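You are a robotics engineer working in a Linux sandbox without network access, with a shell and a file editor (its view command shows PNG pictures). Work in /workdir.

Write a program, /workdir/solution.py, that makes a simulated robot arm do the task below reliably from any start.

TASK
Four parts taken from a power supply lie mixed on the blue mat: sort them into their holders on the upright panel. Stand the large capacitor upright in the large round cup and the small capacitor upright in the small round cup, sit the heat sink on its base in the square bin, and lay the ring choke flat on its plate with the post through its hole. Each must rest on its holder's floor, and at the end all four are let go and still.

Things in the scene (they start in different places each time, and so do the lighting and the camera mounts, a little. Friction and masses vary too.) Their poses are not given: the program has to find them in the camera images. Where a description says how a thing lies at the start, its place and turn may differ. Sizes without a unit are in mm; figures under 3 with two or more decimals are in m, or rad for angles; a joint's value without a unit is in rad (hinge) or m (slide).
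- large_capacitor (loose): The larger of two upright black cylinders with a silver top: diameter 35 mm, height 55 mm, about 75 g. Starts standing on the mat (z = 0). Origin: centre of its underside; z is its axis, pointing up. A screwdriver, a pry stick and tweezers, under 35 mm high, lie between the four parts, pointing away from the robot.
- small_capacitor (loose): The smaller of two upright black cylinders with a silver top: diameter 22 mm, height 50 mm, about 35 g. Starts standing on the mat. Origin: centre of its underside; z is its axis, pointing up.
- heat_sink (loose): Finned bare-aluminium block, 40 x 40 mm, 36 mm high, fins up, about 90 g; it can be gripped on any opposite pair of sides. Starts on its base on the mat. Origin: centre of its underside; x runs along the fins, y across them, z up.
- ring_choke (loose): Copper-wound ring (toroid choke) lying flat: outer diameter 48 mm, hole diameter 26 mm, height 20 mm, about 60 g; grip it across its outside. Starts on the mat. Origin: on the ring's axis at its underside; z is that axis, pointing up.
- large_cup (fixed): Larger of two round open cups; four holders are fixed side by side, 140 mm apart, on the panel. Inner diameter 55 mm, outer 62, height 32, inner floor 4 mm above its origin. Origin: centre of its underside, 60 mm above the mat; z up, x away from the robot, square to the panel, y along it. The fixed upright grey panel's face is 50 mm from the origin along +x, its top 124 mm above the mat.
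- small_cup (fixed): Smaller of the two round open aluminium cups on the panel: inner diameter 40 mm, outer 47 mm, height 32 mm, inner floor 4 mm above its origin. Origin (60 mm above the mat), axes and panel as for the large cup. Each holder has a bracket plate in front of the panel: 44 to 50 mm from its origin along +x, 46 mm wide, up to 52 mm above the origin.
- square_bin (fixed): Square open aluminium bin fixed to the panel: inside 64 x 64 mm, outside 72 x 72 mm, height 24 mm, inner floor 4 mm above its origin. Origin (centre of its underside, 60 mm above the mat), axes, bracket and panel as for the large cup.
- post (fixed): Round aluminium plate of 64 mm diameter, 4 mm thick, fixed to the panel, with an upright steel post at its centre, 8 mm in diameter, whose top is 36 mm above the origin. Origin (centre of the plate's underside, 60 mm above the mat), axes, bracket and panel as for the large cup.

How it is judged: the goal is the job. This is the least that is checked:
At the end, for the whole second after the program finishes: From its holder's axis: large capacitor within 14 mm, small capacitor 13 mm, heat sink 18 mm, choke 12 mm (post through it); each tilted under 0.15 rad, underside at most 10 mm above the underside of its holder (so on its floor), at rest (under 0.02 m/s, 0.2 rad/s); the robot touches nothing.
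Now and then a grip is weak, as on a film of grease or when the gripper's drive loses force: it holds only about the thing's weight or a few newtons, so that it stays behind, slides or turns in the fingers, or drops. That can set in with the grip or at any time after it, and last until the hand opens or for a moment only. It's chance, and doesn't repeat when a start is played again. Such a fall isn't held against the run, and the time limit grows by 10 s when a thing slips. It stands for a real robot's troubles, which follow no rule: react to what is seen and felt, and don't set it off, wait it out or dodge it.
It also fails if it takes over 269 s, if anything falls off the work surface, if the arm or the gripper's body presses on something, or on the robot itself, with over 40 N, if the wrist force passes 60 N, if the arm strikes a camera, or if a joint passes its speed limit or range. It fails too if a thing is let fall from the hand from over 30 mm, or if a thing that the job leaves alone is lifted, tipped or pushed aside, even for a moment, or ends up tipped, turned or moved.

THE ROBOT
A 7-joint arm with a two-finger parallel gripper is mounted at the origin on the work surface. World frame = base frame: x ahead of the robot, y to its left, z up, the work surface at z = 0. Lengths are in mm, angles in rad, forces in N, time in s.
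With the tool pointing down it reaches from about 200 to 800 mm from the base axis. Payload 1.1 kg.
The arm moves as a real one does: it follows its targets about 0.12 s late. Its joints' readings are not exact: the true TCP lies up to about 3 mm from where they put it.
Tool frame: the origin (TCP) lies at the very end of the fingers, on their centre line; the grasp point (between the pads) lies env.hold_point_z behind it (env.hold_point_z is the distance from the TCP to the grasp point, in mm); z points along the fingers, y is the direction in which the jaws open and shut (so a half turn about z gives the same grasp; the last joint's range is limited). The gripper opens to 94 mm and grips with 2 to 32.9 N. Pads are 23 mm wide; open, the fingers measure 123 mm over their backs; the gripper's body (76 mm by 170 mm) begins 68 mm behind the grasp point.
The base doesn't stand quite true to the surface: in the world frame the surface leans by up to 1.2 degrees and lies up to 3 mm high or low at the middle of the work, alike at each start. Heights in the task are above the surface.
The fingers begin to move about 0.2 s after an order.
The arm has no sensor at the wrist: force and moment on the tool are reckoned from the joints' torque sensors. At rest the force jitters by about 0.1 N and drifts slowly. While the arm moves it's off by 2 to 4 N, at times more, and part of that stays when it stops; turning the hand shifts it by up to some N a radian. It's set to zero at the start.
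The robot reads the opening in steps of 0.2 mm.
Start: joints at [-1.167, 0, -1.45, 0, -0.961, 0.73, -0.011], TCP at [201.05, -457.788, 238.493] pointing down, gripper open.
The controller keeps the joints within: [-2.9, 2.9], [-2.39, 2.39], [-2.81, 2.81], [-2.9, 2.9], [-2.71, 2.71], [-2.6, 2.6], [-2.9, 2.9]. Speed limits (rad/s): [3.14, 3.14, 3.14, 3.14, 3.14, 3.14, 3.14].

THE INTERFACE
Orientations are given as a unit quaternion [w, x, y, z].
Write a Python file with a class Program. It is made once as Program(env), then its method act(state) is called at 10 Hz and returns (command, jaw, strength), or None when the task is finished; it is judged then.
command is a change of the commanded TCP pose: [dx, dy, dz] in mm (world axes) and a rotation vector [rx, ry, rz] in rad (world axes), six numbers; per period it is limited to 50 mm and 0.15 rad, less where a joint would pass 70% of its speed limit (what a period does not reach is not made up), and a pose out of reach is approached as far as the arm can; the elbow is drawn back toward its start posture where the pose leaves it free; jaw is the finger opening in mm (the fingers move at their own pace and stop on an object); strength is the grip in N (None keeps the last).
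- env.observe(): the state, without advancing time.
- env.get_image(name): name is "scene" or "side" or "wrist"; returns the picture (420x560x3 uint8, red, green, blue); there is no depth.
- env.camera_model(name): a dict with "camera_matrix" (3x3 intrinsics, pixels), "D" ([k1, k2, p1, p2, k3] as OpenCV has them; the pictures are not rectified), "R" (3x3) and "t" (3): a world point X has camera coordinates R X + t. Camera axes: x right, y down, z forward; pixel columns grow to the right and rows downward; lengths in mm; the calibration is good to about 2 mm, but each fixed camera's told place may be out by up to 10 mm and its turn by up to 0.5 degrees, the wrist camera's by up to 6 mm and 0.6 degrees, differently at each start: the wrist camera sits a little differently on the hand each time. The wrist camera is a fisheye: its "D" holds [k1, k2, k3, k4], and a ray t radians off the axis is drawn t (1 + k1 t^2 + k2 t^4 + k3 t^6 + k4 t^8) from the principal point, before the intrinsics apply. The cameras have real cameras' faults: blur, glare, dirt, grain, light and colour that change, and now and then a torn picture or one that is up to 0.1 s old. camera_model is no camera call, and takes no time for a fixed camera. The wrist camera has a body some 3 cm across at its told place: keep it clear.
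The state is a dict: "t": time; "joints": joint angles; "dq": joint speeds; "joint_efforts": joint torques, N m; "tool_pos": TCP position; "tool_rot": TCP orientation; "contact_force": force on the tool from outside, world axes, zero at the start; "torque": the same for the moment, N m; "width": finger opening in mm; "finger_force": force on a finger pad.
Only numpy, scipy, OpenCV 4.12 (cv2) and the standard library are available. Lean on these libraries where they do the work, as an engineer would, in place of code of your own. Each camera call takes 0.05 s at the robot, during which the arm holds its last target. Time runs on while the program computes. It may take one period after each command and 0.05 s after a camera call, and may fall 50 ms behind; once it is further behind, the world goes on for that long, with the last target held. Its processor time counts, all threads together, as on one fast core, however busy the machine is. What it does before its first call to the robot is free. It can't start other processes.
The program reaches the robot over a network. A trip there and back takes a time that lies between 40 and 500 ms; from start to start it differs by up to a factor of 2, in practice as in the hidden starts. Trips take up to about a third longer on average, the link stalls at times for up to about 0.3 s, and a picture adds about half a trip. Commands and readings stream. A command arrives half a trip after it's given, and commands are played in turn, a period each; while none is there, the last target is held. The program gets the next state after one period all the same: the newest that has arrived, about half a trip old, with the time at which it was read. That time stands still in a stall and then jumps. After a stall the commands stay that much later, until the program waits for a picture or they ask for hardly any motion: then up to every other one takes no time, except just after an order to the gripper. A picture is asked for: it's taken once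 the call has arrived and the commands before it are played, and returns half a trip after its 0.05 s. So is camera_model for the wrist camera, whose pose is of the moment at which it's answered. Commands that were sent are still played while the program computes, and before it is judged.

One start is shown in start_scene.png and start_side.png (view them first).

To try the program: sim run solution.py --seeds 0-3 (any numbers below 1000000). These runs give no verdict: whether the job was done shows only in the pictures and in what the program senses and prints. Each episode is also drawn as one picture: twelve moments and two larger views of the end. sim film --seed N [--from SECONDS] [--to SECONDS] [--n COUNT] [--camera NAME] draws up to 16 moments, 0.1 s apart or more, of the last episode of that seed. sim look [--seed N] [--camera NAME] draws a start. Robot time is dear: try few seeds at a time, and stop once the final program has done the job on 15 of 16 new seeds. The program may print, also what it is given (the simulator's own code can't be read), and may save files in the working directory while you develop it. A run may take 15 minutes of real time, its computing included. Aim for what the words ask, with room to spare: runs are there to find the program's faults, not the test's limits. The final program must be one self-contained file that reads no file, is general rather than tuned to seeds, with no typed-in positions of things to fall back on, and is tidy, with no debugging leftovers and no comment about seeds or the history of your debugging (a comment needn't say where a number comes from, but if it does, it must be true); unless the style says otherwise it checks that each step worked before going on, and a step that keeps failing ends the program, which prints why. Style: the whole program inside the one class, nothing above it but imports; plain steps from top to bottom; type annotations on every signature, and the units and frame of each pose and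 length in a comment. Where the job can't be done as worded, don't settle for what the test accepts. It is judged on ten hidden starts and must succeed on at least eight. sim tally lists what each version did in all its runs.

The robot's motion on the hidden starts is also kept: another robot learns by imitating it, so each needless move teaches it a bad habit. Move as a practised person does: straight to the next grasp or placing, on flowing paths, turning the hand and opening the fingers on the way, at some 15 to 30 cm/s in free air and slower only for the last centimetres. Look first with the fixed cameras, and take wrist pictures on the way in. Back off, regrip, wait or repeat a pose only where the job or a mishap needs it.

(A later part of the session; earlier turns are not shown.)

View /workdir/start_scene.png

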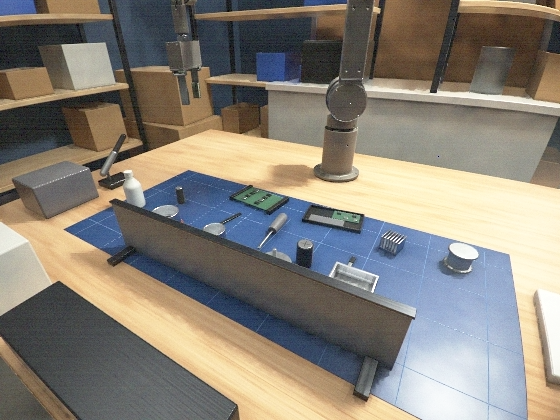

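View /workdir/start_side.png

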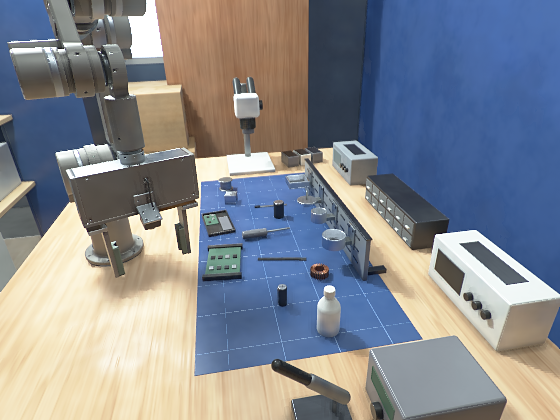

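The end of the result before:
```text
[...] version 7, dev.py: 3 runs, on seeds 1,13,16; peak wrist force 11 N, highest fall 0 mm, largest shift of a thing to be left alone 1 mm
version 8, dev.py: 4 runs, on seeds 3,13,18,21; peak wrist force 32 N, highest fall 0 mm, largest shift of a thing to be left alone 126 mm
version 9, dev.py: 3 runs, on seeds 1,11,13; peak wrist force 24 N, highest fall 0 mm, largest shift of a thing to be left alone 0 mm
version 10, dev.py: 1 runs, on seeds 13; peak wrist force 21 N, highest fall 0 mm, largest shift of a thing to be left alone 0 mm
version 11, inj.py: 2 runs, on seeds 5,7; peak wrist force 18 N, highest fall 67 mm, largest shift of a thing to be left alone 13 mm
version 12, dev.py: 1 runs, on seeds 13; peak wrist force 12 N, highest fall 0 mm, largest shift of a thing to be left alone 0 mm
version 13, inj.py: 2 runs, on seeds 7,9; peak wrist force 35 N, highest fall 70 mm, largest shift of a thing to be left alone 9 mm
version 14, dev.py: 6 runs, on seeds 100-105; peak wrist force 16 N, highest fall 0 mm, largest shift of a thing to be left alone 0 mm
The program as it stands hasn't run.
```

View /workdir/v.png

```bash
cd /workdir && sed -n 278,730p solution.py
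```

```bash
cd /workdir && cat src/vision.py; cat src/dev.py src/inject.py; cat drops.txt
```

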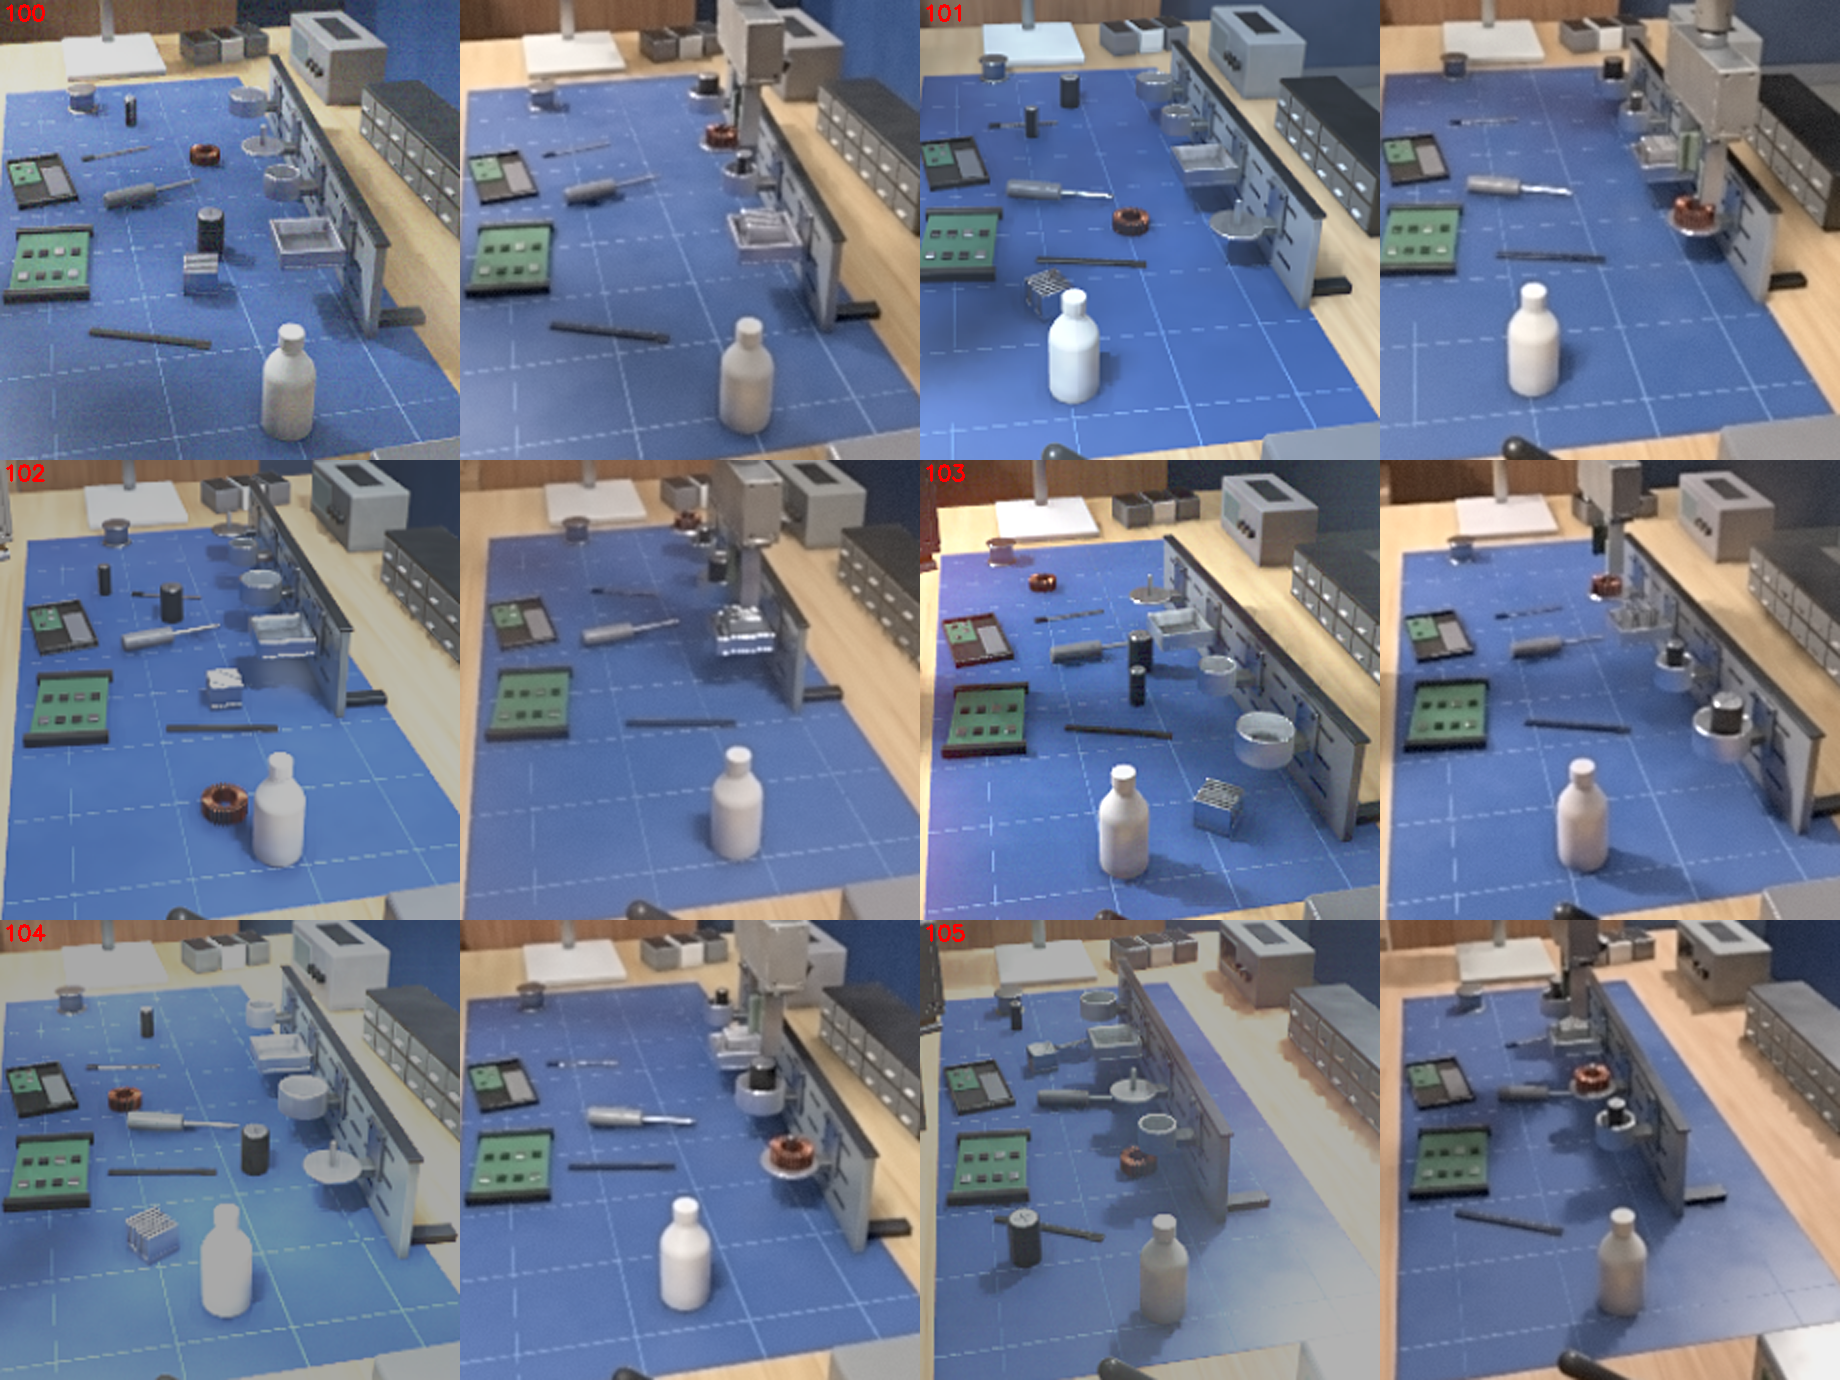

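```text
            yield from self.follow(self.paced(self.path([*way_out[:-1], (grasp.release, self.SLOW)])))
        else:
            yield from self.lower(way_out, grasp.release, 50)
        grasp.part.pose = grasp.release @ grasp.held
        self.pin(grasp.part)
        yield from self.let_go()

    def insert(self, grasp: SimpleNamespace) -> Generator:
        """Carry the part to its holder, lower it until the floor is felt, and let go."""
        part = grasp.part
        way_out = [(pose, self.NEAR) for pose in grasp.way_out]
        if part.seat is None:
            hover = self.seat(part) @ self.pose((-25, 0, 62)) @ grasp.standing
            yield from self.follow(self.route(way_out, [(hover, self.FAST)]))
            way_out = []
            for _ in range(3):
                self.reconsider((yield from self.look()))
                if part.seat is not None:
                    break
            else:
                raise self.Failure(f"the wrist camera cannot make out the {part.name}'s holder")
        early = yield from self.lower(way_out, self.seat(part) @ grasp.standing, 60)
        if early is not None and early > part.height - part.depth - 2:
            # No slide in the fingers explains this: the part stands on the rim or the post.
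            part.seat = None
            yield from self.lower([(self.raised(self.target, 35), self.NEAR)],
                                  self.raised(grasp.way_out[-1], -50), 50)
            raise self.Mishap("it caught on its holder")
        if early is None or early > 4:
            raise self.Mishap("the holder's floor was not felt where it should be")
        yield from self.let_go()
        part.pose, part.is_placed = self.seat(part), True

    def lower(self, way_out: list, release: np.ndarray, drop: float) -> Generator:
        """Carry the load to `drop` above a tool pose, bring it down, and press lightly.

        Returns how far above that pose it first touched, or None if nothing was felt.
        """
        def touch() -> Optional[float]:
            rise, force = (np.array(self.felt) - (release[2, 3], 0)).T
            top = np.flatnonzero(rise > min(drop - 12, rise.max() - 1))[-1]
            free = np.median(force[max(top - 4, 0):top + 3])
            last_free = np.flatnonzero(force < free + 3)[-1]
            return rise[last_free + 1] if top <= last_free < len(rise) - 1 else None

        def unopposed() -> bool:
            return all(height < release[2, 3] - 1 for height, _ in self.felt[-5:])

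        self.felt.clear()
        way_in = [(self.raised(release, rise), speed)
                  for rise, speed in ((drop, self.FAST), (9, self.NEAR), (-3, self.SLOW))]
        poses = self.route(way_out, way_in)
        last = np.flatnonzero(poses[:, 2, 3] > release[2, 3] + 16)[-1] + 2
        yield from self.follow(poses[:last])
        if self.strength > self.GRIP:  # the part may have slid down, and touch early
            yield from self.wait(lambda: touch() is not None, 8)
        if self.strength == self.GRIP or touch() is None:
            yield from self.follow(poses[last:])
            yield from self.wait(lambda: touch() is not None or unopposed())
        early = touch()
        yield self.order(self.raised(release, max(self.tool()[2, 3] - release[2, 3], 0)))
        return early

    def recover(self, grasp: SimpleNamespace) -> Generator:
        """After a mishap, draw back to where the wrist camera overlooks the spot, and search."""
        part, spot = grasp.part, self.tool()[:3, 3]
        if self.state["width"] < part.width - 6:
            self.load = None
        else:
            yield from self.let_go()
        part.pose = self.pose((spot - self.centre(part)) * (1, 1, 0)) @ part.pose
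        part.has_fallen, part.is_top_known = True, False
        way = [self.raised(self.target, np.clip(160 - self.target[2, 3], 0, 50))]
        if self.target[2, 3] < self.HOLDER_Z and self.setback(self.target[:3, 3]) < 70:
            way = grasp.way_out[1:]  # out from under the holders first
        view = yield from self.look_from(self.lookout(spot), [(p, self.NEAR) for p in way], part)
        self.search(view, part)

    # ---- Moving

    def tool(self) -> np.ndarray:
        """The tool pose as last read."""
        turn = Rotation.from_quat(self.state["tool_rot"], scalar_first=True).as_rotvec()
        return np.linalg.inv(self.bench) @ self.pose(self.state["tool_pos"], turn)

    def catch_up(self) -> None:
        """With the arm at rest, go on from where it is if it has fallen short of the commands."""
        lag = self.target - self.tool()
        if np.linalg.norm(lag[:3, 3]) > 3 or abs(lag[:3, :3]).max() > 0.025:
            self.target = self.tool()

    def order(self, pose: np.ndarray) -> tuple:
        """The period's command that takes the tool to a pose."""
        old, new = self.bench @ self.target, self.bench @ pose
        self.target = pose
        turn = Rotation.from_matrix(new[:3, :3] @ old[:3, :3].T).as_rotvec()
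        return np.r_[new[:3, 3] - old[:3, 3], turn], self.jaw, self.strength

    def joint_path(self, poses: np.ndarray) -> tuple[np.ndarray, float]:
        """The joint angles to be expected as the tool goes through poses that lie close together,
        and the arm's least agility on the way: the Jacobian's smallest singular value (m, rad)."""
        joints, rows, agility = self.state["joints"], [], 1.0
        for goal in self.bench @ np.array([poses[0], poses[0], *poses]):
            turn, place, axes, pivots = np.eye(3), np.zeros(3), [], []
            for angle, axis, link in zip(joints, np.array(self.JOINT_AXES, float), self.LINKS):
                axes.append(turn @ axis)
                pivots.append(place)
                turn = turn @ cv2.Rodrigues(angle * axis)[0]
                place = place + turn @ link
            jacobian = np.c_[np.cross(axes, place - pivots) / 1000, axes].T
            error = np.append((goal[:3, 3] - place) / 1000, cv2.Rodrigues(goal[:3, :3] @ turn.T)[0])
            step, *_, singular = np.linalg.lstsq(jacobian, error)
            joints, agility = joints + step, min(agility, singular[-1])
            rows.append(joints)
        return np.array(rows[2:]), agility

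    @staticmethod
    def blend(poses: np.ndarray, times: np.ndarray, clock: np.ndarray,
              windows: Sequence[int] = ()) -> np.ndarray:
        """Poses given at `times`, read off at `clock` and averaged over so many readings."""
        quats = Rotation.from_matrix(poses[:, :3, :3]).as_quat()
        quats[1:] *= np.cumprod(np.copysign(1, (quats[1:] * quats[:-1]).sum(1)))[:, None]
        rows = interp1d(times, np.c_[poses[:, :3, 3], quats], axis=0)(np.clip(clock, 0, times[-1]))
        for window in windows:
            rows = uniform_filter1d(rows, window, axis=0, mode="nearest")
        blended = np.tile(np.eye(4), (len(rows), 1, 1))
        blended[:, :3, 3] = rows[:, :3]
        blended[:, :3, :3] = Rotation.from_quat(rows[:, 3:]).as_matrix()
        return blended

    def path(self, legs: list[tuple[np.ndarray, float]]) -> np.ndarray:
        """Tool poses, a period apart, along legs (end pose, speed) with the corners rounded."""
        poses = np.array([self.target] + [pose for pose, _ in legs])
        turns = Rotation.from_matrix(poses[:, :3, :3])
        lengths = np.linalg.norm(np.diff(poses[:, :3, 3], axis=0), axis=1)
        spans = np.maximum(lengths / [speed for _, speed in legs],
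                           (turns[1:] * turns[:-1].inv()).magnitude() / self.TURN_RATE)
        times = np.r_[0, np.cumsum(spans + 1e-6)]
        return self.blend(poses, times, np.arange(-0.2, times[-1] + 0.3, 0.01), (29, 13))[10::10]

    def paced(self, poses: np.ndarray) -> np.ndarray:
        """A path slowed where a joint could not keep up, as happens with the wrist near straight."""
        poses = np.array([self.target, *poses])
        need = abs(np.diff(self.joint_path(poses)[0], axis=0)).max(1) / self.JOINT_STEP
        times = np.r_[0, np.cumsum(uniform_filter1d(maximum_filter(np.maximum(need, 1), 3), 3))]
        return self.blend(poses, times, np.arange(1, times[-1] + 0.99))

    def way_up(self) -> list[tuple[np.ndarray, float]]:
        """The leg that lifts the open fingers clear of any part between them."""
        for part in self.parts:
            rise = self.apply(part.pose, part.points)[:, 2].max() + 25 - self.target[2, 3]
            if rise > 0 and np.linalg.norm((self.centre(part) - self.target[:3, 3])[:2]) < 40:
                return [(self.raised(self.target, rise), self.NEAR)]
        return [(self.target, self.NEAR)]

    def route(self, way_out: list, way_in: list, opening: float = 0.0) -> np.ndarray:
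        """The path along the legs out and the legs in, crossing between them as low as is clear."""
        start, end = way_out[-1][0] if way_out else self.target, way_in[0][0]
        ends = np.array([self.target] + [pose for pose, _ in way_out + way_in])[:, :2, 3]
        things = self.obstacles(self.load.part if self.load else None)
        solids = self.hand_solids(max(self.state["width"], opening))
        if self.load:
            solids.append(self.load_solid(self.load))
        options = []
        for level in min(start[2, 3], end[2, 3]) + np.arange(0, 141, 20):
            over = [(self.raised(pose, max(level - pose[2, 3], 0)), self.FAST)
                    for pose in (start, end)]
            poses = self.path(way_out + over + way_in)
            away = np.linalg.norm(poses[:, None, :2, 3] - ends, axis=2).min(1)
            lack = np.minimum(0.3 * away, 18) - self.clearance(poses, solids, things)
            options.append((round(lack[away > 2].max(initial=0)), level, poses))
            if options[-1][0] <= 0:
                break
        return self.paced(min(options, key=lambda option: option[:2])[2])

    def travel(self, way_out: list, way_in: list, opening: float) -> Generator:
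        """Follow a route, and set the fingers to `opening` once they are out."""
        poses = self.route(way_out, way_in, opening)
        out = np.argmax(poses[:, 2, 3] > way_out[-1][0][2, 3] - 15) if way_out else 0
        yield from self.follow(poses[:out])
        self.jaw = opening
        yield from self.follow(poses[out:])

    def follow(self, poses: Sequence[np.ndarray]) -> Generator:
        """Send poses, watching that a held part stays in the hand and that nothing is struck."""
        for pose in poses:
            step = (pose - self.target)[:3, 3]
            yield self.order(pose)
            if self.load and self.state["width"] < self.load.part.width - 6:
                raise self.Mishap("it slipped out of the fingers")
            if self.load and self.state["finger_force"] < 0.7 * self.GRIP:
                self.strength = self.FULL_GRIP
            force = self.state["contact_force"]
            if np.linalg.norm(force) > 25 and force @ step < 0:
                yield self.order(self.tool())
                yield from self.wait(lambda: np.linalg.norm(self.state["contact_force"]) < 15)
                raise self.Mishap("the hand met something")

    def wait(self, done: Callable[[], bool], periods: int = 25) -> Generator:
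        """Hold still until a condition is met, for so many periods at the most."""
        for _ in range(periods):
            yield self.order(self.target)
            if done():
                return

    def let_go(self) -> Generator:
        width = self.state["width"]
        self.jaw, self.load = min(width + self.PLAY, 94.0), None
        yield from self.wait(lambda: self.state["width"] > width + 2)

    # ---- Planning

    def loose(self) -> list[SimpleNamespace]:
        return [part for part in self.parts if not part.is_placed]

    def end_for_end(self, part: SimpleNamespace, pose: np.ndarray) -> np.ndarray:
        return pose @ self.pose(part.height * self.UP, (np.pi, 0, 0))

    def centre(self, part: SimpleNamespace) -> np.ndarray:
        return self.apply(part.pose, self.UP * part.height / 2)

    def seat(self, part: SimpleNamespace) -> np.ndarray:
        """The part's pose in its holder: as the wrist camera saw the holder, else by the panel."""
        pose = self.panel.pose @ part.slot
        pose[2, 3] = self.FLOOR_Z
        if part.seat is not None:
            pose[:2, 3] = part.seat
        return pose

    def holder_gap(self, point: np.ndarray) -> float:
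        """How far a point is from the nearest holder's axis."""
        return min(np.linalg.norm((self.seat(part)[:3, 3] - point)[:2]) for part in self.parts)

    def slant_view(self, spot: np.ndarray, side: np.ndarray) -> np.ndarray:
        """The tool pose from which the wrist camera sees a spot from one side, in under any
        holder, together with the mat on that side."""
        ahead = self.panel.pose[:3, 0]
        frontal = abs(side @ ahead)
        place = spot + (135 + 20 * frontal) * side - 35 * (1 - frontal) * ahead
        return self.hand((*place[:2], 105), self.azimuth(ahead), 0.5 * frontal)

    def lookout(self, spot: np.ndarray) -> np.ndarray:
        """The tool pose from which the wrist camera overlooks a spot."""
        ahead = self.panel.pose[:3, 0]
        return self.hand((*(spot - 45 * ahead)[:2], 160), self.azimuth(ahead), 0)

    def setback(self, points: np.ndarray) -> Any:
        """How far points lie before the row of holders, toward the robot."""
        return (self.panel.pose[:3, 3] - points) @ self.panel.pose[:3, 0]

    @staticmethod
    def thinned(points: np.ndarray) -> np.ndarray:
        """One point for each 6 mm cube."""
        return points[np.unique(np.rint(points / 6) @ (1, 1e3, 1e6), return_index=True)[1]]

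    def obstacles(self, spared: Optional[SimpleNamespace]) -> np.ndarray:
        """Points on the panel, the holders, the bottle and all parts but one."""
        face = np.mgrid[44:45, -300:301:12, 4:125:24].reshape(3, -1).T
        back = np.mgrid[63:64, -300:301:12, 124:125].reshape(3, -1).T
        points = [self.apply(self.panel.pose, np.vstack([face, back])),
                  self.apply(self.bottle.pose, self.bottle.points)]
        for part in self.parts:
            points.append(self.apply(self.panel.pose @ part.slot, part.holder_points))
            if part.is_found and part is not spared:
                points.append(self.apply(part.pose, part.points))
        return np.vstack(points)

    def finger_boxes(self, opening: float) -> list[tuple]:
        return [((-self.PAD, y, -80), (self.PAD, y + self.FINGER, 0))
                for y in (opening / 2, -opening / 2 - self.FINGER)]

    def hand_solids(self, opening: float) -> list[tuple]:
        """The hand as boxes: pose (tool frame), half sizes, radius of the corners about z."""
        return [(self.pose(np.add(low, high) / 2), np.subtract(high, low) / 2, 0)
                for low, high in [*self.finger_boxes(opening), *self.HAND_BOXES]]

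    def load_solid(self, grasp: SimpleNamespace) -> tuple:
        half = np.array([grasp.part.width, grasp.part.width, grasp.part.height]) / 2
        return grasp.held @ self.pose(half * self.UP), half, half[0] * grasp.part.is_round

    @staticmethod
    def clearance(poses: np.ndarray, solids: list[tuple], points: np.ndarray) -> np.ndarray:
        """For each tool pose, the gap between the solids and the points, up to 20 mm."""
        gaps = np.full(len(poses), 20.0)
        for offset, half, radius in solids:
            frames = poses @ offset
            which, near = np.nonzero(cdist(frames[:, :3, 3], points) < np.linalg.norm(half) + 20)
            own = np.einsum("ni,nij->nj", points[near] - frames[which, :3, 3], frames[which, :3, :3])
            x, y, z = (abs(own) - half + (radius, radius, 0)).T
            level = np.where((x > 0) & (y > 0), np.hypot(x, y), np.maximum(x, y)) - radius
            np.minimum.at(gaps, which,
                          np.where((level > 0) & (z > 0), np.hypot(level, z), np.maximum(level, z)))
        return gaps

    def plan_grasp(self, part: SimpleNamespace, clutter: list[tuple]) -> Optional[SimpleNamespace]:
        """The simplest grasp that leaves room round the hand, on its way in and out as well."""
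        things = self.obstacles(part)
        things = things[np.linalg.norm(things - self.centre(part), axis=1) < 300]
        layers = [(14.0, 8.0, things), *clutter]
        holds = list(self.holds(part))
        costs = np.array([hold.effort for hold in holds])
        for opening in {hold.opening for hold in holds}:
            some = [i for i, hold in enumerate(holds) if hold.opening == opening]
            costs[some] += self.crowding(np.array([holds[i].pose for i in some]),
                                         self.hand_solids(opening), layers)
        best, least = None, self.BARRED
        for index in np.argsort(costs):
            grasp, cost = holds[index], costs[index]
            if cost < least:
                cost += self.strain([self.raised(grasp.pose, 30)])
            if cost < least:
                cost += self.plan_way_out(grasp, layers, least - cost)
            if cost < least:
                cost += self.strain([grasp.way_out[-1], grasp.pose])
            if cost < least and grasp.purpose != "insert":
                cost += self.plan_rest(grasp, layers)
            if cost < least:
                best, least = grasp, cost
        return best

    def crowding(self, poses: np.ndarray, solids: list[tuple], layers: list[tuple]) -> np.ndarray:
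        """For each tool pose, the cost of coming near layers (weight, gap wanted, points).

        To touch a layer of weight 10 or more is barred.
        """
        costs = np.zeros(len(poses))
        for weight, wanted, points in layers:
            gaps = self.clearance(poses, solids, points)
            costs += weight * np.clip(1 - gaps / wanted, 0, 1.5) ** 2
            costs += self.BARRED * (weight >= 10) * (gaps < 1)
        return costs

    def holds(self, part: SimpleNamespace) -> Generator:
        """The grasps to choose from, each for a purpose: to "insert" the part at once, or else to
        "stand" it on the mat, "tip" it from its head to its side, or "shift" it as it lies."""
        axis, ahead = part.pose[:3, 2], self.azimuth(self.panel.pose[:3, 0])
        on_end, upright = abs(axis[2]) > 0.98, axis[2] > 0.98
        if on_end and part.is_round:
            headings = ahead + np.arange(-6, 7) * np.pi / 12
        else:
            turns = np.arange(0, 2 * np.pi, np.pi / (4 if upright else 2))
            headings = self.azimuth(part.pose[:3, 0] if on_end else axis) + turns
        tilts = np.radians([0, 15, 25, 35, 45, 55, 65] + ([] if upright else [-20, -35, -45]))
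        for heading, tilt, high in product(headings, tilts, {False, upright}):
            forward = self.bearing(heading)
            lean = tilt + np.arctan2(axis @ forward, axis[2])  # the tilt once the part is upright
            by_sides = abs(axis @ self.bearing(heading + np.pi / 2)) < 0.2
            by_corners = upright and not part.is_round and 0.3 < abs(part.pose[:3, 0] @ forward) < 0.9
            efforts = {"insert": 0} if by_sides and not by_corners and -0.2 < lean < 1 else {}
            if by_sides and -0.8 < lean < 1.2:
                efforts["stand"] = 4 + 3 * by_corners
            elif axis[2] < -0.98 and np.isclose(abs(tilt), np.pi / 4):
                efforts["tip"] = 4
            else:
                efforts["shift"] = 12
            for purpose, effort in efforts.items():
                grasp = self.make_grasp(part, heading, tilt, purpose, high)
                effort += 0.6 * abs(self.azimuth(forward, ahead)) + 1.5 * (abs(tilt) + tilt ** 4)
                for play, care in ((self.PLAY, 0), (10, 1.5)):
                    yield SimpleNamespace(**vars(grasp), opening=grasp.width + play,
                                          effort=effort + care + 2 * high)

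    def make_grasp(self, part: SimpleNamespace, heading: float, tilt: float, purpose: str,
                   high: bool) -> SimpleNamespace:
        """A grasp: the tool's `pose`, the part's pose as `held` (tool frame), the rotation vector
        for `righting` the part, and the tool's pose on the `standing` part (its seat's frame).

        A `high` grasp takes only the part's top, which lifts the hand over what stands near.
        """
        def pad_reach(angle: float) -> float:
            """How far the fingertips reach below the grasp point, with a little to spare."""
            return self.env.hold_point_z * np.cos(angle) + self.PAD * abs(np.sin(angle)) + 3.5

        centre, axis = self.centre(part), part.pose[:3, 2]
        across = self.bearing(heading + np.pi / 2)
        topple = np.arctan2(axis @ self.bearing(heading), axis[2])
        extent = abs(across @ part.pose[:3, :3])
        width = part.height * extent[2] + part.width * np.linalg.norm(extent[:2], 1 + part.is_round)
        if purpose == "insert":  # the fingers have to stay above the holder's rim
            free = part.height - 12 if high else part.depth
            point = self.apply(part.pose, self.UP * (free + pad_reach(tilt + topple)))
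        elif high or centre[2] > self.HOLDER_Z:
            point = np.r_[centre[:2], self.apply(part.pose, part.points)[:, 2].max()]
        elif self.holder_gap(centre) < self.CLOSE:  # low, and no further in than is needed
            is_flat = not part.is_round and width < part.width + 1
            point = centre * (1, 1, 0) - (14 if is_flat else 4) * self.bearing(heading)
        else:
            point = centre
        point[2] = max(point[2], pad_reach(tilt))
        pose = self.hand(point, heading, tilt) @ self.pose(self.env.hold_point_z * self.UP)
        standing = (self.pose((0, 0, 0), -heading * self.UP) @ self.pose((0, 0, 0), -topple * across)
                    @ self.pose(-part.pose[:3, 3]) @ pose)
        return SimpleNamespace(
            part=part, heading=heading, tilt=tilt, purpose=purpose, pose=pose, standing=standing,
            held=np.linalg.inv(pose) @ part.pose, righting=-topple * across, width=width)

    def plan_way_out(self, grasp: SimpleNamespace, layers: list[tuple], budget: float) -> float:
        """Give a grasp its `way_out`: straight up, or first back from the holders.

        Returns its cost, or BARRED if there is none within the budget.
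        """
        ways = [(0.0, [8 * self.UP, 50 * self.UP])]
        if grasp.pose[2, 3] < self.HOLDER_Z:
            for draw, forward, rise in product(
                    (25, 50, 80), (self.bearing(grasp.heading), self.panel.pose[:3, 0]), (16, 2.5)):
                ways.append((draw / 80, [2.5 * self.UP] + [height * self.UP - draw * forward
                                                           for height in (rise, 50)]))
        hand, load = self.hand_solids(grasp.opening), [self.load_solid(grasp)]
        itself = (10.0, 4.0, self.apply(grasp.part.pose, grasp.part.points))  # met on the way in
        pairs = [(hand, itself), *product((hand, load), layers)]
        least = budget = min(budget, self.BARRED / 2)
        for cost, shifts in ways:
            if cost >= least:
                break
            stops = [0 * self.UP, *shifts, shifts[-1] + 55 * self.UP]
            counts = np.ceil(abs(np.diff(stops, axis=0)) @ (0.12, 0.12, 0.07)).astype(int)
            poses = self.shifted(grasp.pose, np.vstack(
                [np.linspace(*leg, endpoint=False) for leg in zip(stops, stops[1:], counts)]))
            for solids, layer in pairs:
                if cost < least:
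                    crowding = self.crowding(poses, solids, [layer])
                    cost += (crowding.max() - crowding[0]) * (1 if solids is hand else 0.5)
            if cost < least:
                least, grasp.way_out = cost, [self.pose(shift) @ grasp.pose for shift in shifts]
        return least if least < budget else self.BARRED

    def plan_rest(self, grasp: SimpleNamespace, layers: list[tuple]) -> float:
        """Give a grasp that cannot insert its part the tool's pose of `release` at a clear spot of
        the mat. Returns the cost."""
        part, centre, axis = grasp.part, self.centre(grasp.part), grasp.part.pose[:3, 2]
        tumble = {"stand": grasp.righting, "tip": 2 * grasp.tilt * grasp.pose[:3, 1],
                  "shift": np.zeros(3)}[grasp.purpose]
        spins = [0, 0.7, -0.7]
        if grasp.purpose == "shift" and abs(axis[2]) < 0.5:  # lay it along the panel
            spins = [self.azimuth(self.panel.pose[:3, 0], self.azimuth(axis)) % np.pi - np.pi / 2]
        drawn = centre + (grasp.way_out[-1] - grasp.pose)[:3, 3]
        shifts = self.grid((-156, -108), (25, 109), 12).reshape(-1, 3)
        shifts = shifts[self.setback(drawn + shifts) > (72 if grasp.purpose == "stand" else 135)]
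        solids = [*self.hand_solids(grasp.width + self.PLAY), self.load_solid(grasp)]
        least = self.BARRED
        for spin in spins:
            if abs(spin) < least and len(shifts):
                release = (self.pose(drawn, spin * self.UP) @ self.pose((0, 0, 0), tumble)
                           @ self.pose(-centre) @ grasp.pose)
                release[2, 3] -= self.apply(release @ grasp.held, part.shape.edges[:, :3])[:, 2].min()
                poses = self.shifted(release, shifts)
                costs = np.linalg.norm(shifts, axis=1) / 100 + self.crowding(poses, solids, layers)
                release = poses[costs.argmin()]
                cost = costs.min() + abs(spin) + self.strain([grasp.way_out[-1], release])
                if cost < least:
                    least, grasp.release = cost, release
        return least
```

```text
    # ---- Geometry

    @staticmethod
    def pose(place: Sequence[float], turn: Sequence[float] = (0.0, 0.0, 0.0)) -> np.ndarray:
        """The pose with this origin and rotation vector."""
        pose = np.eye(4)
        pose[:3, :3] = cv2.Rodrigues(np.array(turn, float))[0]
        pose[:3, 3] = place
        return pose

    @staticmethod
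    def apply(pose: np.ndarray, points: Any) -> np.ndarray:
        """Points given in a pose's own frame, in the frame that the pose is given in."""
        return np.asarray(points, float) @ pose[:3, :3].T + pose[:3, 3]

    @staticmethod
    def spokes(count: int) -> np.ndarray:
        """Level unit vectors, evenly spread."""
        angle = np.arange(count) * 2 * np.pi / count
        return np.c_[np.cos(angle), np.sin(angle), np.zeros(count)]

    @staticmethod
    def corners(low: Sequence[float], high: Sequence[float]) -> np.ndarray:
        return np.array(list(product(*zip(low, high))), float)

    @staticmethod
    def azimuth(vector: np.ndarray, zero: float = 0.0) -> float:
        """The way a vector points about the vertical, counted from `zero`, within a half turn."""
        return float(np.angle(complex(*vector[:2]) * np.exp(-1j * zero)))

    @staticmethod
    def bearing(heading: float) -> np.ndarray:
        return np.array([np.cos(heading), np.sin(heading), 0.0])

    def hand(self, place: Sequence[float], heading: float, tilt: float) -> np.ndarray:
        """A tool pose whose camera side faces `heading`, the fingers swung that way by `tilt`."""
        return self.pose(place, (0, 0, heading)) @ self.pose((0, 0, 0), (0, np.pi - tilt, 0))

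    def raised(self, pose: np.ndarray, rise: float) -> np.ndarray:
        return self.pose(rise * self.UP) @ pose

    @staticmethod
    def shifted(pose: np.ndarray, shifts: np.ndarray) -> np.ndarray:
        """Copies of a pose, one for each shift."""
        poses = np.tile(pose, (len(shifts), 1, 1))
        poses[:, :3, 3] += shifts
        return poses

    def nudged(self, pose: np.ndarray, change: Sequence[float]) -> np.ndarray:
        """A pose shifted by change[:3] and turned about its own origin by change[3:]."""
        moved = self.pose((0, 0, 0), change[3:]) @ pose
        moved[:3, 3] = pose[:3, 3] + change[:3]
        return moved

    # ---- Shapes, each in its own frame
    # A row of `edges`: point, direction, the normals of the two faces that meet there, and 1
    # if it shows only as an outline. A patch of `skin`: layer, weight, points, normals.

    @staticmethod
    def edge_rows(points: np.ndarray, along: Any, first: Any, second: Any,
                  outline: bool = False) -> np.ndarray:
        columns = [np.broadcast_to(c, points.shape) for c in (points, along, first, second)]
        return np.c_[np.hstack(columns), np.full(len(points), outline)]

    def line(self, start: Any, end: Any, count: int, first: Any, second: Any) -> np.ndarray:
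        points = np.linspace(start, end, 2 * count + 1)[1::2]
        along = np.subtract(end, start)
        return self.edge_rows(points, along / np.linalg.norm(along), first, second)

    def circle(self, radius: float, z: float, facing: float, outward: float = 1.0) -> np.ndarray:
        """The edge between a wall and a flat face that looks up (1), down (-1) or is hidden (0)."""
        out = self.spokes(28)
        return self.edge_rows(out * radius + z * self.UP, np.cross(self.UP, out),
                              out * outward, facing * self.UP)

    def wall(self, radius: float, low: float, high: float, count: int) -> np.ndarray:
        """The outline of a cylinder's side."""
        out = self.spokes(48)
        return np.vstack([self.edge_rows(out[::2] * radius + z * self.UP, self.UP, out[1::2],
                                         np.roll(out[1::2], 1, axis=0), True)
                          for z in np.linspace(low, high, 2 * count + 1)[1::2]])

    def box(self, low: Any, high: Any, counts: Sequence[int]) -> np.ndarray:
        """A box's edges, with so many points on those along x, y and z."""
        bounds, rows = np.array([low, high], float), []
        for axis, i, j in product(range(3), (0, 1), (0, 1)):
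            first, second = (axis + 1) % 3, (axis + 2) % 3
            ends = bounds.copy()
            ends[:, first], ends[:, second] = bounds[i, first], bounds[j, second]
            rows.append(self.line(*ends, counts[axis], np.eye(3)[first] * (2 * i - 1),
                                  np.eye(3)[second] * (2 * j - 1)))
        return np.vstack(rows)

    def disc(self, radii: Sequence[float], z: float, facing: float = 1.0) -> tuple:
        points = np.vstack([self.spokes(12) * radius for radius in radii]) + z * self.UP
        return points, np.tile(facing * self.UP, (len(points), 1))

    def sleeve(self, radius: float, heights: Sequence[float]) -> tuple:
        points = np.vstack([self.spokes(14) * radius * 0.8 + z * self.UP for z in heights])
        return points, np.tile(self.spokes(14), (len(heights), 1))

    def capacitor_shape(self, radius: float, height: float) -> SimpleNamespace:
        silver = 0.86 * radius
        edges = [self.circle(silver, height, 1, 0), self.circle(radius - 0.4, height - 1, 1)[::2],
                 self.circle(radius, 0, -1), self.wall(radius, 0, height, 10)]
        skin = [(self.DARK, 0.6, *self.sleeve(radius, np.linspace(0.1, 0.85, 5) * height)),
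                (self.PALE, 0.3, *self.disc((0.4 * radius, 0.7 * radius), height)),
                (self.RELIEF, 0.15, *self.disc([silver - 1], height)),
                (self.RELIEF, -0.15, *self.disc([silver + 1], height))]
        return SimpleNamespace(edges=np.vstack(edges), skin=skin)

    def heat_sink_shape(self) -> SimpleNamespace:
        fins = np.linspace(-18.75, 18.75, 7)
        edges = [self.box((-20, -20, 0), (20, 20, 36), (6, 6, 5))]
        for y in np.r_[fins[1:] - 1.25, fins[:-1] + 1.25]:
            edges.append(self.line((-20, y, 36), (20, y, 36), 3, self.UP, self.UP))
            edges += [self.line((x, y, 8), (x, y, 36), 2, (x, 0, 0), (x, 0, 0)) for x in (-20, 20)]
        tops = np.array(list(product(np.linspace(-19, 19, 4), fins, [36.0])))
        up = np.tile(self.UP, (len(tops), 1))
        sides = self.sleeve(22, (8, 22))
        gaps = tops[tops[:, 1] < fins[-1]] + (0, 3.1, 0)
        flats = np.repeat([(0, 1, 0), (0, -1, 0), (0, 0, -1)], 8, axis=0)
        spots = np.tile(self.corners((-13, -13, -11), (13, 13, 11)), (3, 1))
        spots = np.where(flats, flats * (20, 20, 18), spots) + 18 * self.UP
        skin = [(self.PALE, 0.5, np.r_[tops, spots], np.r_[up, flats]), (self.RIBBED, 0.7, tops, up),
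                (self.RELIEF, 0.25, tops, up), (self.RELIEF, -0.25, gaps, up[:len(gaps)]),
                (self.DARK, -0.2, *sides), (self.COPPER, -0.4, *sides)]
        return SimpleNamespace(edges=np.vstack(edges), skin=skin)

    def choke_shape(self) -> SimpleNamespace:
        edges = [self.circle(24, 19.5, 1), self.circle(13, 19.5, 1), self.circle(24, 1, -1),
                 self.wall(24, 0, 20, 3)]
        skin = [(self.COPPER, 0.8, *self.disc((14.5, 17, 20, 22.5), 20)),
                (self.COPPER, 0.2, *self.sleeve(27, (5, 13)))]
        return SimpleNamespace(edges=np.vstack(edges), skin=skin)

    def cup_shape(self, inner: float, outer: float) -> SimpleNamespace:
        edges = [self.circle(outer, 32, 1), self.circle(inner, 32, 1),
                 self.circle(outer, 0, -1)[::2], self.wall(outer, 0, 32, 3)]
        return SimpleNamespace(edges=np.vstack(edges),
                               skin=[(self.PALE, 0.2, *self.disc((inner / 2, inner + 1.7), 32))])

    def bin_shape(self) -> SimpleNamespace:
        edges = [self.box((-36, -36, 0), (36, 36, 24), (8, 8, 2))]
        corners = self.spokes(8)[1::2] * 32 * np.sqrt(2) + 24 * self.UP
        edges += [self.line(corners[i - 1], corners[i], 8, self.UP, self.UP) for i in range(4)]
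        top = np.array(list(product((-34, -12, 12, 34), (-34, -12, 12, 34), [24.0])))
        return SimpleNamespace(edges=np.vstack(edges),
                               skin=[(self.PALE, 0.2, top, np.tile(self.UP, (len(top), 1)))])

    def post_shape(self) -> SimpleNamespace:
        edges = [self.circle(32, 4, 1), self.wall(4, 4, 36, 4)]
        return SimpleNamespace(edges=np.vstack(edges),
                               skin=[(self.PALE, 0.2, *self.disc((16, 29), 4))])

    def panel_shape(self) -> SimpleNamespace:
        board = self.box((50, -298, 0), (60, 298, 120), (0, 24, 12))
        rail = self.box((47, -300, 120), (63, 300, 124), (3, 30, 0))
        return SimpleNamespace(edges=np.vstack([board[board[:, 2] < 119], rail[rail[:, 2] > 123]]),
                               skin=[])

    def bottle_shape(self) -> SimpleNamespace:
        edges = [self.circle(24, 2, -1), self.wall(24, 0, 76, 10), self.wall(11, 88, 105, 3),
                 self.circle(11, 105, 1)[::2]]
        return SimpleNamespace(edges=np.vstack(edges),
                               skin=[(self.PALE, 0.5, *self.sleeve(24, (10, 30, 50, 70))),
                                     (self.PALE, 0.2, *self.sleeve(11, (88, 100)))])

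    # ---- Pictures

    def make_view(self, image: np.ndarray, lens: SimpleNamespace, camera: np.ndarray
                  ) -> SimpleNamespace:
        """Rectify a picture taken from the pose `camera` and work out its feature map."""
        image = cv2.remap(image, *lens.maps, cv2.INTER_LINEAR, borderMode=cv2.BORDER_REPLICATE)
        level = np.float32(image[::8, ::8].mean())
        smooth = cv2.GaussianBlur(image.astype(np.float32) / level + 0.1, (0, 0), 0.7)

        # Edges: the colour structure tensor, scaled by the contrast and grain round about.
        root, total = cv2.sqrt(smooth), np.ones((1, 3))
        du, dv = cv2.Sobel(root, -1, 1, 0), cv2.Sobel(root, -1, 0, 1)
        cos, sin = cv2.transform(du * du - dv * dv, total), cv2.transform(du * dv, 2 * total)
        power = cv2.magnitude(cos, sin)
        grain = 4 * float(np.median(power[::4, ::4][lens.valid[::4, ::4]])) + 0.02
        scale = 0.7 * power + 0.7 * cv2.blur(power, (9, 9)) + grain

        # Colours: as ratios to the mat round about, which leaves out the lighting.
        small = cv2.medianBlur(np.ascontiguousarray(image[::4, ::4]), lens.window)
        mat = cv2.resize(cv2.log(small.astype(np.float32) / level + 0.1), image.shape[1::-1])
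        red, green, blue = cv2.split(cv2.log(smooth))
        ripple = cv2.blur(abs(red - cv2.blur(red, (5, 5))), (5, 5))
        cues = [(mat[..., 2] - blue - 0.7 * abs(blue - red)) / 0.6,
                (np.minimum(red, blue) - mat[..., 0]) / 0.6,
                (red - green) / 0.3, ripple / 0.12]
        relief = red - cv2.blur(red, (7, 7))
        relief /= abs(relief) + 0.04
        features = np.stack([cos / scale, sin / scale, relief] + [np.clip(c, 0, 1) for c in cues])
        return SimpleNamespace(image=image, features=features * lens.valid,
                               valid=lens.valid.copy(), eye=camera[:3, 3], focal=lens.matrix[0, 0],
                               matrix=lens.matrix @ np.linalg.inv(camera)[:3])

    @staticmethod
    def make_lens(model: dict, fisheye: bool) -> SimpleNamespace:
        """The maps that turn a camera's pictures into those of a pinhole camera."""
        told, bend = np.array(model["camera_matrix"]), np.array(model["D"], float)
        border = np.array([100, 60] if fisheye else [20, 0])  # pixels
        matrix = told.copy()
        matrix[:2, 2] += border
        size = tuple((2 * border + (560, 420)).tolist())
        maps = (cv2.fisheye if fisheye else cv2).initUndistortRectifyMap(
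            told, bend, np.eye(3), matrix, size, cv2.CV_32FC1)
        valid = (abs(maps[0] - 279.5) < 278) & (abs(maps[1] - 209.5) < 208)
        return SimpleNamespace(matrix=matrix, maps=maps, valid=valid, window=45 if fisheye else 17)

    @staticmethod
    def project(view: SimpleNamespace, points: np.ndarray) -> np.ndarray:
        """The pixels (column, row) at which points appear."""
        rays = points @ view.matrix[:, :3].T + view.matrix[:, 3]
        return rays[..., :2] / np.maximum(rays[..., 2:], 1.0)

    def cover(self, view: SimpleNamespace, bodies: Sequence[np.ndarray], spread: int) -> np.ndarray:
        """The pixels within `spread` pixels of convex bodies, each given by its points."""
        mask = np.zeros(view.valid.shape, np.uint8)
        for points in bodies:
            pixels = np.clip(np.rint(self.project(view, points)), -20000, 20000).astype(np.int32)
            cv2.fillConvexPoly(mask, cv2.convexHull(pixels), 1)
        return cv2.dilate(mask, np.ones((2 * spread + 1,) * 2)) > 0

    def blank(self, view: SimpleNamespace, bodies: Sequence[np.ndarray]) -> SimpleNamespace:
        """A copy of a view without what convex bodies hide."""
        valid = view.valid & ~self.cover(view, bodies, 2)
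        return SimpleNamespace(**{**vars(view), "valid": valid, "features": view.features * valid})

    # ---- Matching shapes to pictures

    def template(self, view: SimpleNamespace, shape: SimpleNamespace, pose: np.ndarray) -> tuple:
        """The pixels, layers and weights whose sum scores a shape at a pose; 1 is a fine match."""
        eye = (view.eye - pose[:3, 3]) @ pose[:3, :3]
        own = SimpleNamespace(matrix=view.matrix @ pose)
        edges = shape.edges
        sight = eye - edges[:, :3]
        first, second = (sight * edges[:, 6:9]).sum(1) > 0, (sight * edges[:, 9:12]).sum(1) > 0
        edges = edges[np.where(edges[:, 12], first ^ second, first | second)]
        rim = self.project(own, edges[:, :3])
        along = self.project(own, edges[:, :3] + 0.1 * edges[:, 3:6]) - rim
        angle = 2 * np.arctan2(along[:, 1], along[:, 0])
        taps = [(rim, 0, -np.cos(angle) / len(rim)), (rim, 1, -np.sin(angle) / len(rim))]
        if shape.skin:
            middle = (rim.max(0) + rim.min(0)) / 2
            reach = ((rim - middle) @ self.compass.T).max(0)
            around = middle + self.compass * (1.1 * reach[:, None] + 3)
            patches = []
            for layer, weight, points, normals in shape.skin:
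                seen = normals @ eye > 0.25 * np.linalg.norm(eye)
                if layer == self.PALE and shape is not self.bottle.shape:
                    seen &= normals @ pose[2, :3] > 0.7  # upright metal mirrors the mat
                if seen.any():
                    patches.append((layer, weight, points[seen]))
            # Patches that are turned away pass some of their weight to those in view.
            gain = np.sqrt(sum(abs(patch[1]) for patch in shape.skin)
                           / max(sum(abs(patch[1]) for patch in patches), 0.1))
            for layer, weight, seen in patches:
                weight *= gain
                taps.append((self.project(own, seen), layer, np.full(len(seen), weight / len(seen))))
                if layer != self.RELIEF:
                    taps.append((around, layer, np.full(len(around), -abs(weight) / len(around))))
        pixels, layers, weights = zip(*taps)
        return (np.concatenate(pixels), np.repeat(layers, [len(p) for p in pixels]),
                np.concatenate(weights))

    def score(self, view: SimpleNamespace, shape: SimpleNamespace, pose: np.ndarray) -> float:
        """How well a view shows a shape at a pose; what is hidden of it counts for nothing."""
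        pixels, layers, weights = self.template(view, shape, pose)
        return float(map_coordinates(view.features, [layers, *pixels.T[::-1]], order=1) @ weights)

    def sample(self, view: SimpleNamespace, layer: np.ndarray, points: np.ndarray) -> np.ndarray:
        """A picture layer's values where points appear; 0 outside the picture."""
        return map_coordinates(layer, np.moveaxis(self.project(view, points), -1, 0)[::-1], order=0)

    def shown(self, view: SimpleNamespace, points: np.ndarray) -> np.ndarray:
        """1 for each point that is in a view and not hidden, else 0."""
        return self.sample(view, view.valid.view(np.uint8), points)

    def scan(self, view: SimpleNamespace, shape: SimpleNamespace, stances: Sequence[np.ndarray],
             places: np.ndarray) -> np.ndarray:
        """Scores [stance, place] of a shape at each of the poses `stances`, shifted by each place.

        Neighbouring places share one template, slid across the picture.
        """
        height, width = view.valid.shape
        scores = np.zeros((len(stances), len(places)), np.float32)
        middle = self.apply(stances[0], shape.edges[:, :3].mean(0))
        pixels = np.rint(self.project(view, places + middle)).astype(int)
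        shown = np.flatnonzero(((pixels >= 0) & (pixels < (width, height))).all(1))
        size = 0.15 * np.linalg.norm(places - view.eye, axis=1).min()
        tiles = np.floor((places[shown] - places.min(0)) / size) @ (1, 1000, 0)
        for tile in np.unique(tiles):
            members = shown[tiles == tile]
            centre = places[members].mean(0)
            starts = pixels[members] @ (1, width)
            anchor = self.project(view, centre + middle)
            for row, stance in zip(scores, stances):
                taps, layers, weights = self.template(view, shape, self.pose(centre) @ stance)
                steps = np.rint(taps - anchor).astype(int) @ (1, width) + layers * height * width
                row[members] = view.features.take(starts[:, None] + steps, mode="clip") @ weights
        return scores

    @staticmethod
    def grid(low: Sequence[float], high: Sequence[float], step: float) -> np.ndarray:
        """Points [x index, y index] on the mat, between two corners."""
        x, y = np.mgrid[low[0]:high[0]:step, low[1]:high[1]:step]
        return np.dstack([x, y, np.zeros_like(x)])

    def polish(self, merit: Callable[[np.ndarray], float], pose: np.ndarray,
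               steps: Sequence[float]) -> tuple[np.ndarray, float]:
        """The nearby pose of greatest merit; of shift and turn, those with a step are free."""
        basis = np.diag(steps)[np.flatnonzero(steps)]
        count = len(basis)
        best = minimize(lambda x: -merit(self.nudged(pose, x @ basis)), np.zeros(count),
                        method="Nelder-Mead",
                        options={"initial_simplex": np.eye(count + 1, count, -1), "xatol": 0.05,
                                 "fatol": 0.002, "maxfev": 12 * count ** 2})
        return self.nudged(pose, best.x @ basis), -best.fun

    def locate(self, view: SimpleNamespace, shape: SimpleNamespace, stances: Sequence[np.ndarray],
               near: np.ndarray, reach: float) -> tuple[np.ndarray, float]:
        """The best pose of a shape within `reach` of a point along x and y, and its score."""
        step = (1.8 if len(stances) > 1 else 1.1) * np.linalg.norm(view.eye - near) / view.focal
        places = self.grid(near - reach, near + reach, step).reshape(-1, 3)
        scores = self.scan(view, shape, stances, places)
        steps = (step / 2, step / 2, 0, 0, 0, 0.05 if len(stances) > 1 else 0)
        fits = [self.polish(lambda pose: self.score(view, shape, pose),
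                            self.pose(places[scores[i].argmax()]) @ stances[i], steps)
                for i in np.argsort(-scores.max(1))[:3]]
        return max(fits, key=lambda fit: fit[1])

    def calibrate_wrist(self, image: np.ndarray, told: np.ndarray) -> tuple[np.ndarray, float]:
        """The wrist camera's true pose (tool frame) from how it sees the hand, and a score."""
        view = self.make_view(image, self.lenses["wrist"], told)
        holes = np.array(self.PLATE_HOLES)
        grey = cv2.log(cv2.cvtColor(view.image, cv2.COLOR_RGB2GRAY).astype(np.float32) + 5)
        grey = cv2.morphologyEx(cv2.blur(grey, (3, 3)), cv2.MORPH_OPEN, np.ones((9, 9)))
        spots = (cv2.GaussianBlur(grey, (0, 0), 8) - cv2.GaussianBlur(grey, (0, 0), 4)) * view.valid
        shifts = np.mgrid[-7:7:0.3, -7:7:0.3, -7:7:0.7].reshape(3, -1).T
        pixels = self.project(view, holes + shifts[:, None])
        likely = shifts[np.argsort(-map_coordinates(spots, pixels.T[::-1], order=0).sum(0))[:150]]

        pivot = holes.mean(0)
        edges = [self.line(*(np.array(ends) - pivot), 12, -self.UP, -self.UP)
                 for ends in self.HAND_LINES]
        hand = SimpleNamespace(edges=np.vstack(edges), skin=[])

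        def merit(pose: np.ndarray) -> float:
            at = self.project(view, self.apply(pose, holes - pivot))
            return self.score(view, hand, pose) + map_coordinates(spots, at.T[::-1], order=1).mean()

        sharp, pose = view.features, None
        for blur in (3.0, 1.5, 0.7):  # pixels
            view.features = np.stack([cv2.GaussianBlur(f, (0, 0), blur) for f in sharp[:2]])
            if pose is None:
                pose = max((self.pose(pivot + shift) for shift in likely), key=merit)
            pose, score = self.polish(merit, pose, (0.3, 0.3, 0.6, 0.006, 0.006, 0.006))
        return self.pose(pivot) @ np.linalg.inv(pose) @ told, score

    def find_panel(self, view: SimpleNamespace) -> np.ndarray:
        """The panel's pose as a fixed camera sees it."""
        field = [cv2.GaussianBlur(f, (0, 0), 1.5) for f in view.features[:2]]
        field = field[0] + 1j * field[1]

        def support(guesses: np.ndarray, lines: list) -> np.ndarray:
            """For each guess (x, y, z, yaw), how well lines of the panel frame lie on edges."""
            total = np.zeros(len(guesses))
            for start, end in lines:
                points = np.linspace(start, end, 14)
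                level = ((points[:, 0] + 1j * points[:, 1]) * np.exp(1j * guesses[:, 3:])
                         + guesses[:, :1] + 1j * guesses[:, 1:2])
                at = self.project(view, np.dstack(
                    [level.real, level.imag, points[:, 2] + guesses[:, 2:3]]))
                along = (at[:, -1] - at[:, 0]) @ (1, 1j)
                at = np.clip(np.rint(at).astype(int), 0, np.array(field.shape[::-1]) - 1)
                total -= (field[at[..., 1], at[..., 0]].mean(1) * along.conj() / along).real
            return total

        # The long edges give the panel's line; its ends give its place along that line, and
        # its seeming height, which takes up the error in the camera's own.
        face = 50 if view.eye[0] < self.WORK_AREA[1][0] else 60
        long = [((x, -220, z), (x, 220, z)) for x, z in ((47, 124), (63, 122), (face, 0))]
        ends = [((face, y, 5), (face, y, 115)) for y in (-298, 298)]
        lines = np.mgrid[460:760:3.0, 0:1, 0:1, -0.4:0.4:0.012].squeeze().T
        scores = support(lines.reshape(-1, 4), long).reshape(lines.shape[:2])
        peaks = scores == maximum_filter(scores, 5)
        slide, rise = np.mgrid[-240:240:3.0, -15:16:5.0].reshape(2, -1, 1)
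        fits = []
        for *middle, yaw in lines[peaks][np.argsort(-scores[peaks])[:3]]:
            places = middle + slide * (-np.sin(yaw), np.cos(yaw), 0)
            places += (view.eye - places - (55, 0, 80)) * rise / (view.eye[2] - 80)
            best = places[support(np.c_[places, np.full(len(places), yaw)], ends).argmax()]
            fits.append(self.polish(lambda pose: self.score(view, self.panel.shape, pose),
                                    self.pose(best, (0, 0, yaw)), (2, 2, 2, 0, 0, 0.006)))
        return max(fits, key=lambda fit: fit[1])[0]

    def find_holders(self, views: dict[str, SimpleNamespace], panel: np.ndarray) -> bool:
        """Tell which holder is where on a panel, and bring the fixed cameras to agree on its pose.

        Returns whether the holders are there.
        """
        shifts, fits, table = self.grid((-30, -54), (31, 55), 2.5), {}, np.zeros((4, 4))
        places = shifts.reshape(-1, 3)
        slots = [self.pose((0, y, self.HOLDER_Z)) for y in self.SLOTS]  # panel frame
        for name, view in views.items():
            each = np.array([self.scan(view, part.holder, [panel @ slot], places)
                             for part, slot in product(self.parts, slots)])
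            each = maximum_filter(each.reshape(16, *shifts.shape[:2]), (1, 5, 7)).reshape(4, 4, -1)
            total = self.scan(view, self.panel.shape, [panel], places)[0] + 2 * each.max(0).mean(0)
            fits[name] = self.pose(places[total.argmax()]) @ panel
            table += each[..., total.argmax()]
        pairs = linear_sum_assignment(table, maximize=True)
        if table[pairs].mean() < 0.6:
            return False
        for part, index in zip(self.parts, pairs[1]):
            part.slot = slots[index]

        for name, view in views.items():
            def merit(pose: np.ndarray) -> float:
                return (sum(self.score(view, part.holder, pose @ part.slot) for part in self.parts)
                        + 3 * self.score(view, self.panel.shape, pose) - (pose[2, 3] / 40) ** 2)

            fits[name] = self.polish(merit, fits[name], (2, 4, 2, 0, 0, 0.006))[0]
        mean = np.mean(list(fits.values()), axis=0)
        self.panel.pose = self.pose((*mean[:2, 3], 0), self.azimuth(mean[:3, 0]) * self.UP)
        for name, view in views.items():
            error = fits[name] @ np.linalg.inv(self.panel.pose)
            self.cameras[name] = np.linalg.inv(error) @ self.cameras[name]
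            view.matrix, view.eye = view.matrix @ error, self.cameras[name][:3, 3]
        return True


import pickle
Base=Program
np.set_printoptions(precision=2,suppress=True,linewidth=200)
class Rec:
    def __init__(s,env): s.env=env;s.hold_point_z=env.hold_point_z;s.pics=[];s.models={}
    def observe(s): return s.env.observe()
    def camera_model(s,n): s.models[n]=s.env.camera_model(n);return s.models[n]
    def get_image(s,n): im=s.env.get_image(n);s.pics.append((n,im,s.env.observe()));return im
class Program(Base):
    def __init__(s,env): super().__init__(Rec(env));s.log=[];s.ev=[]
    def say(s,*a): print('%.1f'%s.state['t'],*a);s.ev.append((len(s.log),a[0]))
    def act(s,st):
        try: r=super().act(st)
        except Exception:
            import traceback;print(traceback.format_exc());r=None
        s.log.append((st,s.target,s.jaw))
        if r is None or np.linalg.norm(st['contact_force'])>30:
            k='%08d'%(abs(int(s.env.models['side']['t'][0]*1e5))%10**8)
            pickle.dump((s.env.pics,s.env.models,s.log,s.ev),open(f'data/tmp_{k}.pkl','wb'));print('KEY',k)
        return r
    def survey(s):
        super().survey();s.say('survey',s.panel.pose[:2,3],[(p.name[0],p.pose[:2,3].astype(int).tolist(),round(float(p.belief.max()),1)) for p in s.parts])
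    def measure(s,v,p,n):
        r=super().measure(v,p,n);s.say('measure',p.name,r[0][:3,3],'axis',r[0][:3,2],'score %.2f'%r[1]);return r
    def pick(s,g):
        s.say('pick','head %.2f tilt %.2f open %.0f'%(g.heading,g.tilt,g.opening),'out',(g.way_out[-1]-g.pose)[:3,3].round(),(g.purpose,g.release[:3,3]) if g.purpose!='insert' else '')
        yield from super().pick(g);s.ev.append((len(s.log),'gripped'))
    def let_go(s):
        s.ev.append((len(s.log),'let_go'));yield from super().let_go()
    def lower(s,*a):
        r=yield from super().lower(*a);s.say('lower',r if r is None else round(r,1));return r
    def measure_aloft(s,v,p,n):
        r=super().measure_aloft(v,p,n);s.say('aloft',r[0][:3,3]-n,'axis',r[0][:3,2],'score %.2f'%r[1]);return r
    def recover(s,g):
        p=g.part;s.say('recover',s.tool()[:3,3],s.state['width']);yield from super().recover(g);s.say('recovered',p.is_placed,p.pose[:3,3],p.belief.max())

Dev=Program
class Program(Dev):
    """test only: drop each listed part once by opening the fingers for a moment"""
    todo=None
    def act(s,st):
        r=super().act(st)
        if s.todo is None: s.todo=eval(open('drops.txt').read());s.n=0
        if r and s.load and s.load.part.name[0] in s.todo:
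            s.n+=1;k=s.todo[s.load.part.name[0]]
            if s.n>=k: r=(r[0],s.load.width+2,r[2])
            if s.n>=k+1: del s.todo[s.load.part.name[0]];s.n=0;s.say('DROP')
        return r
dict(l=8,s=9,h=8)
```

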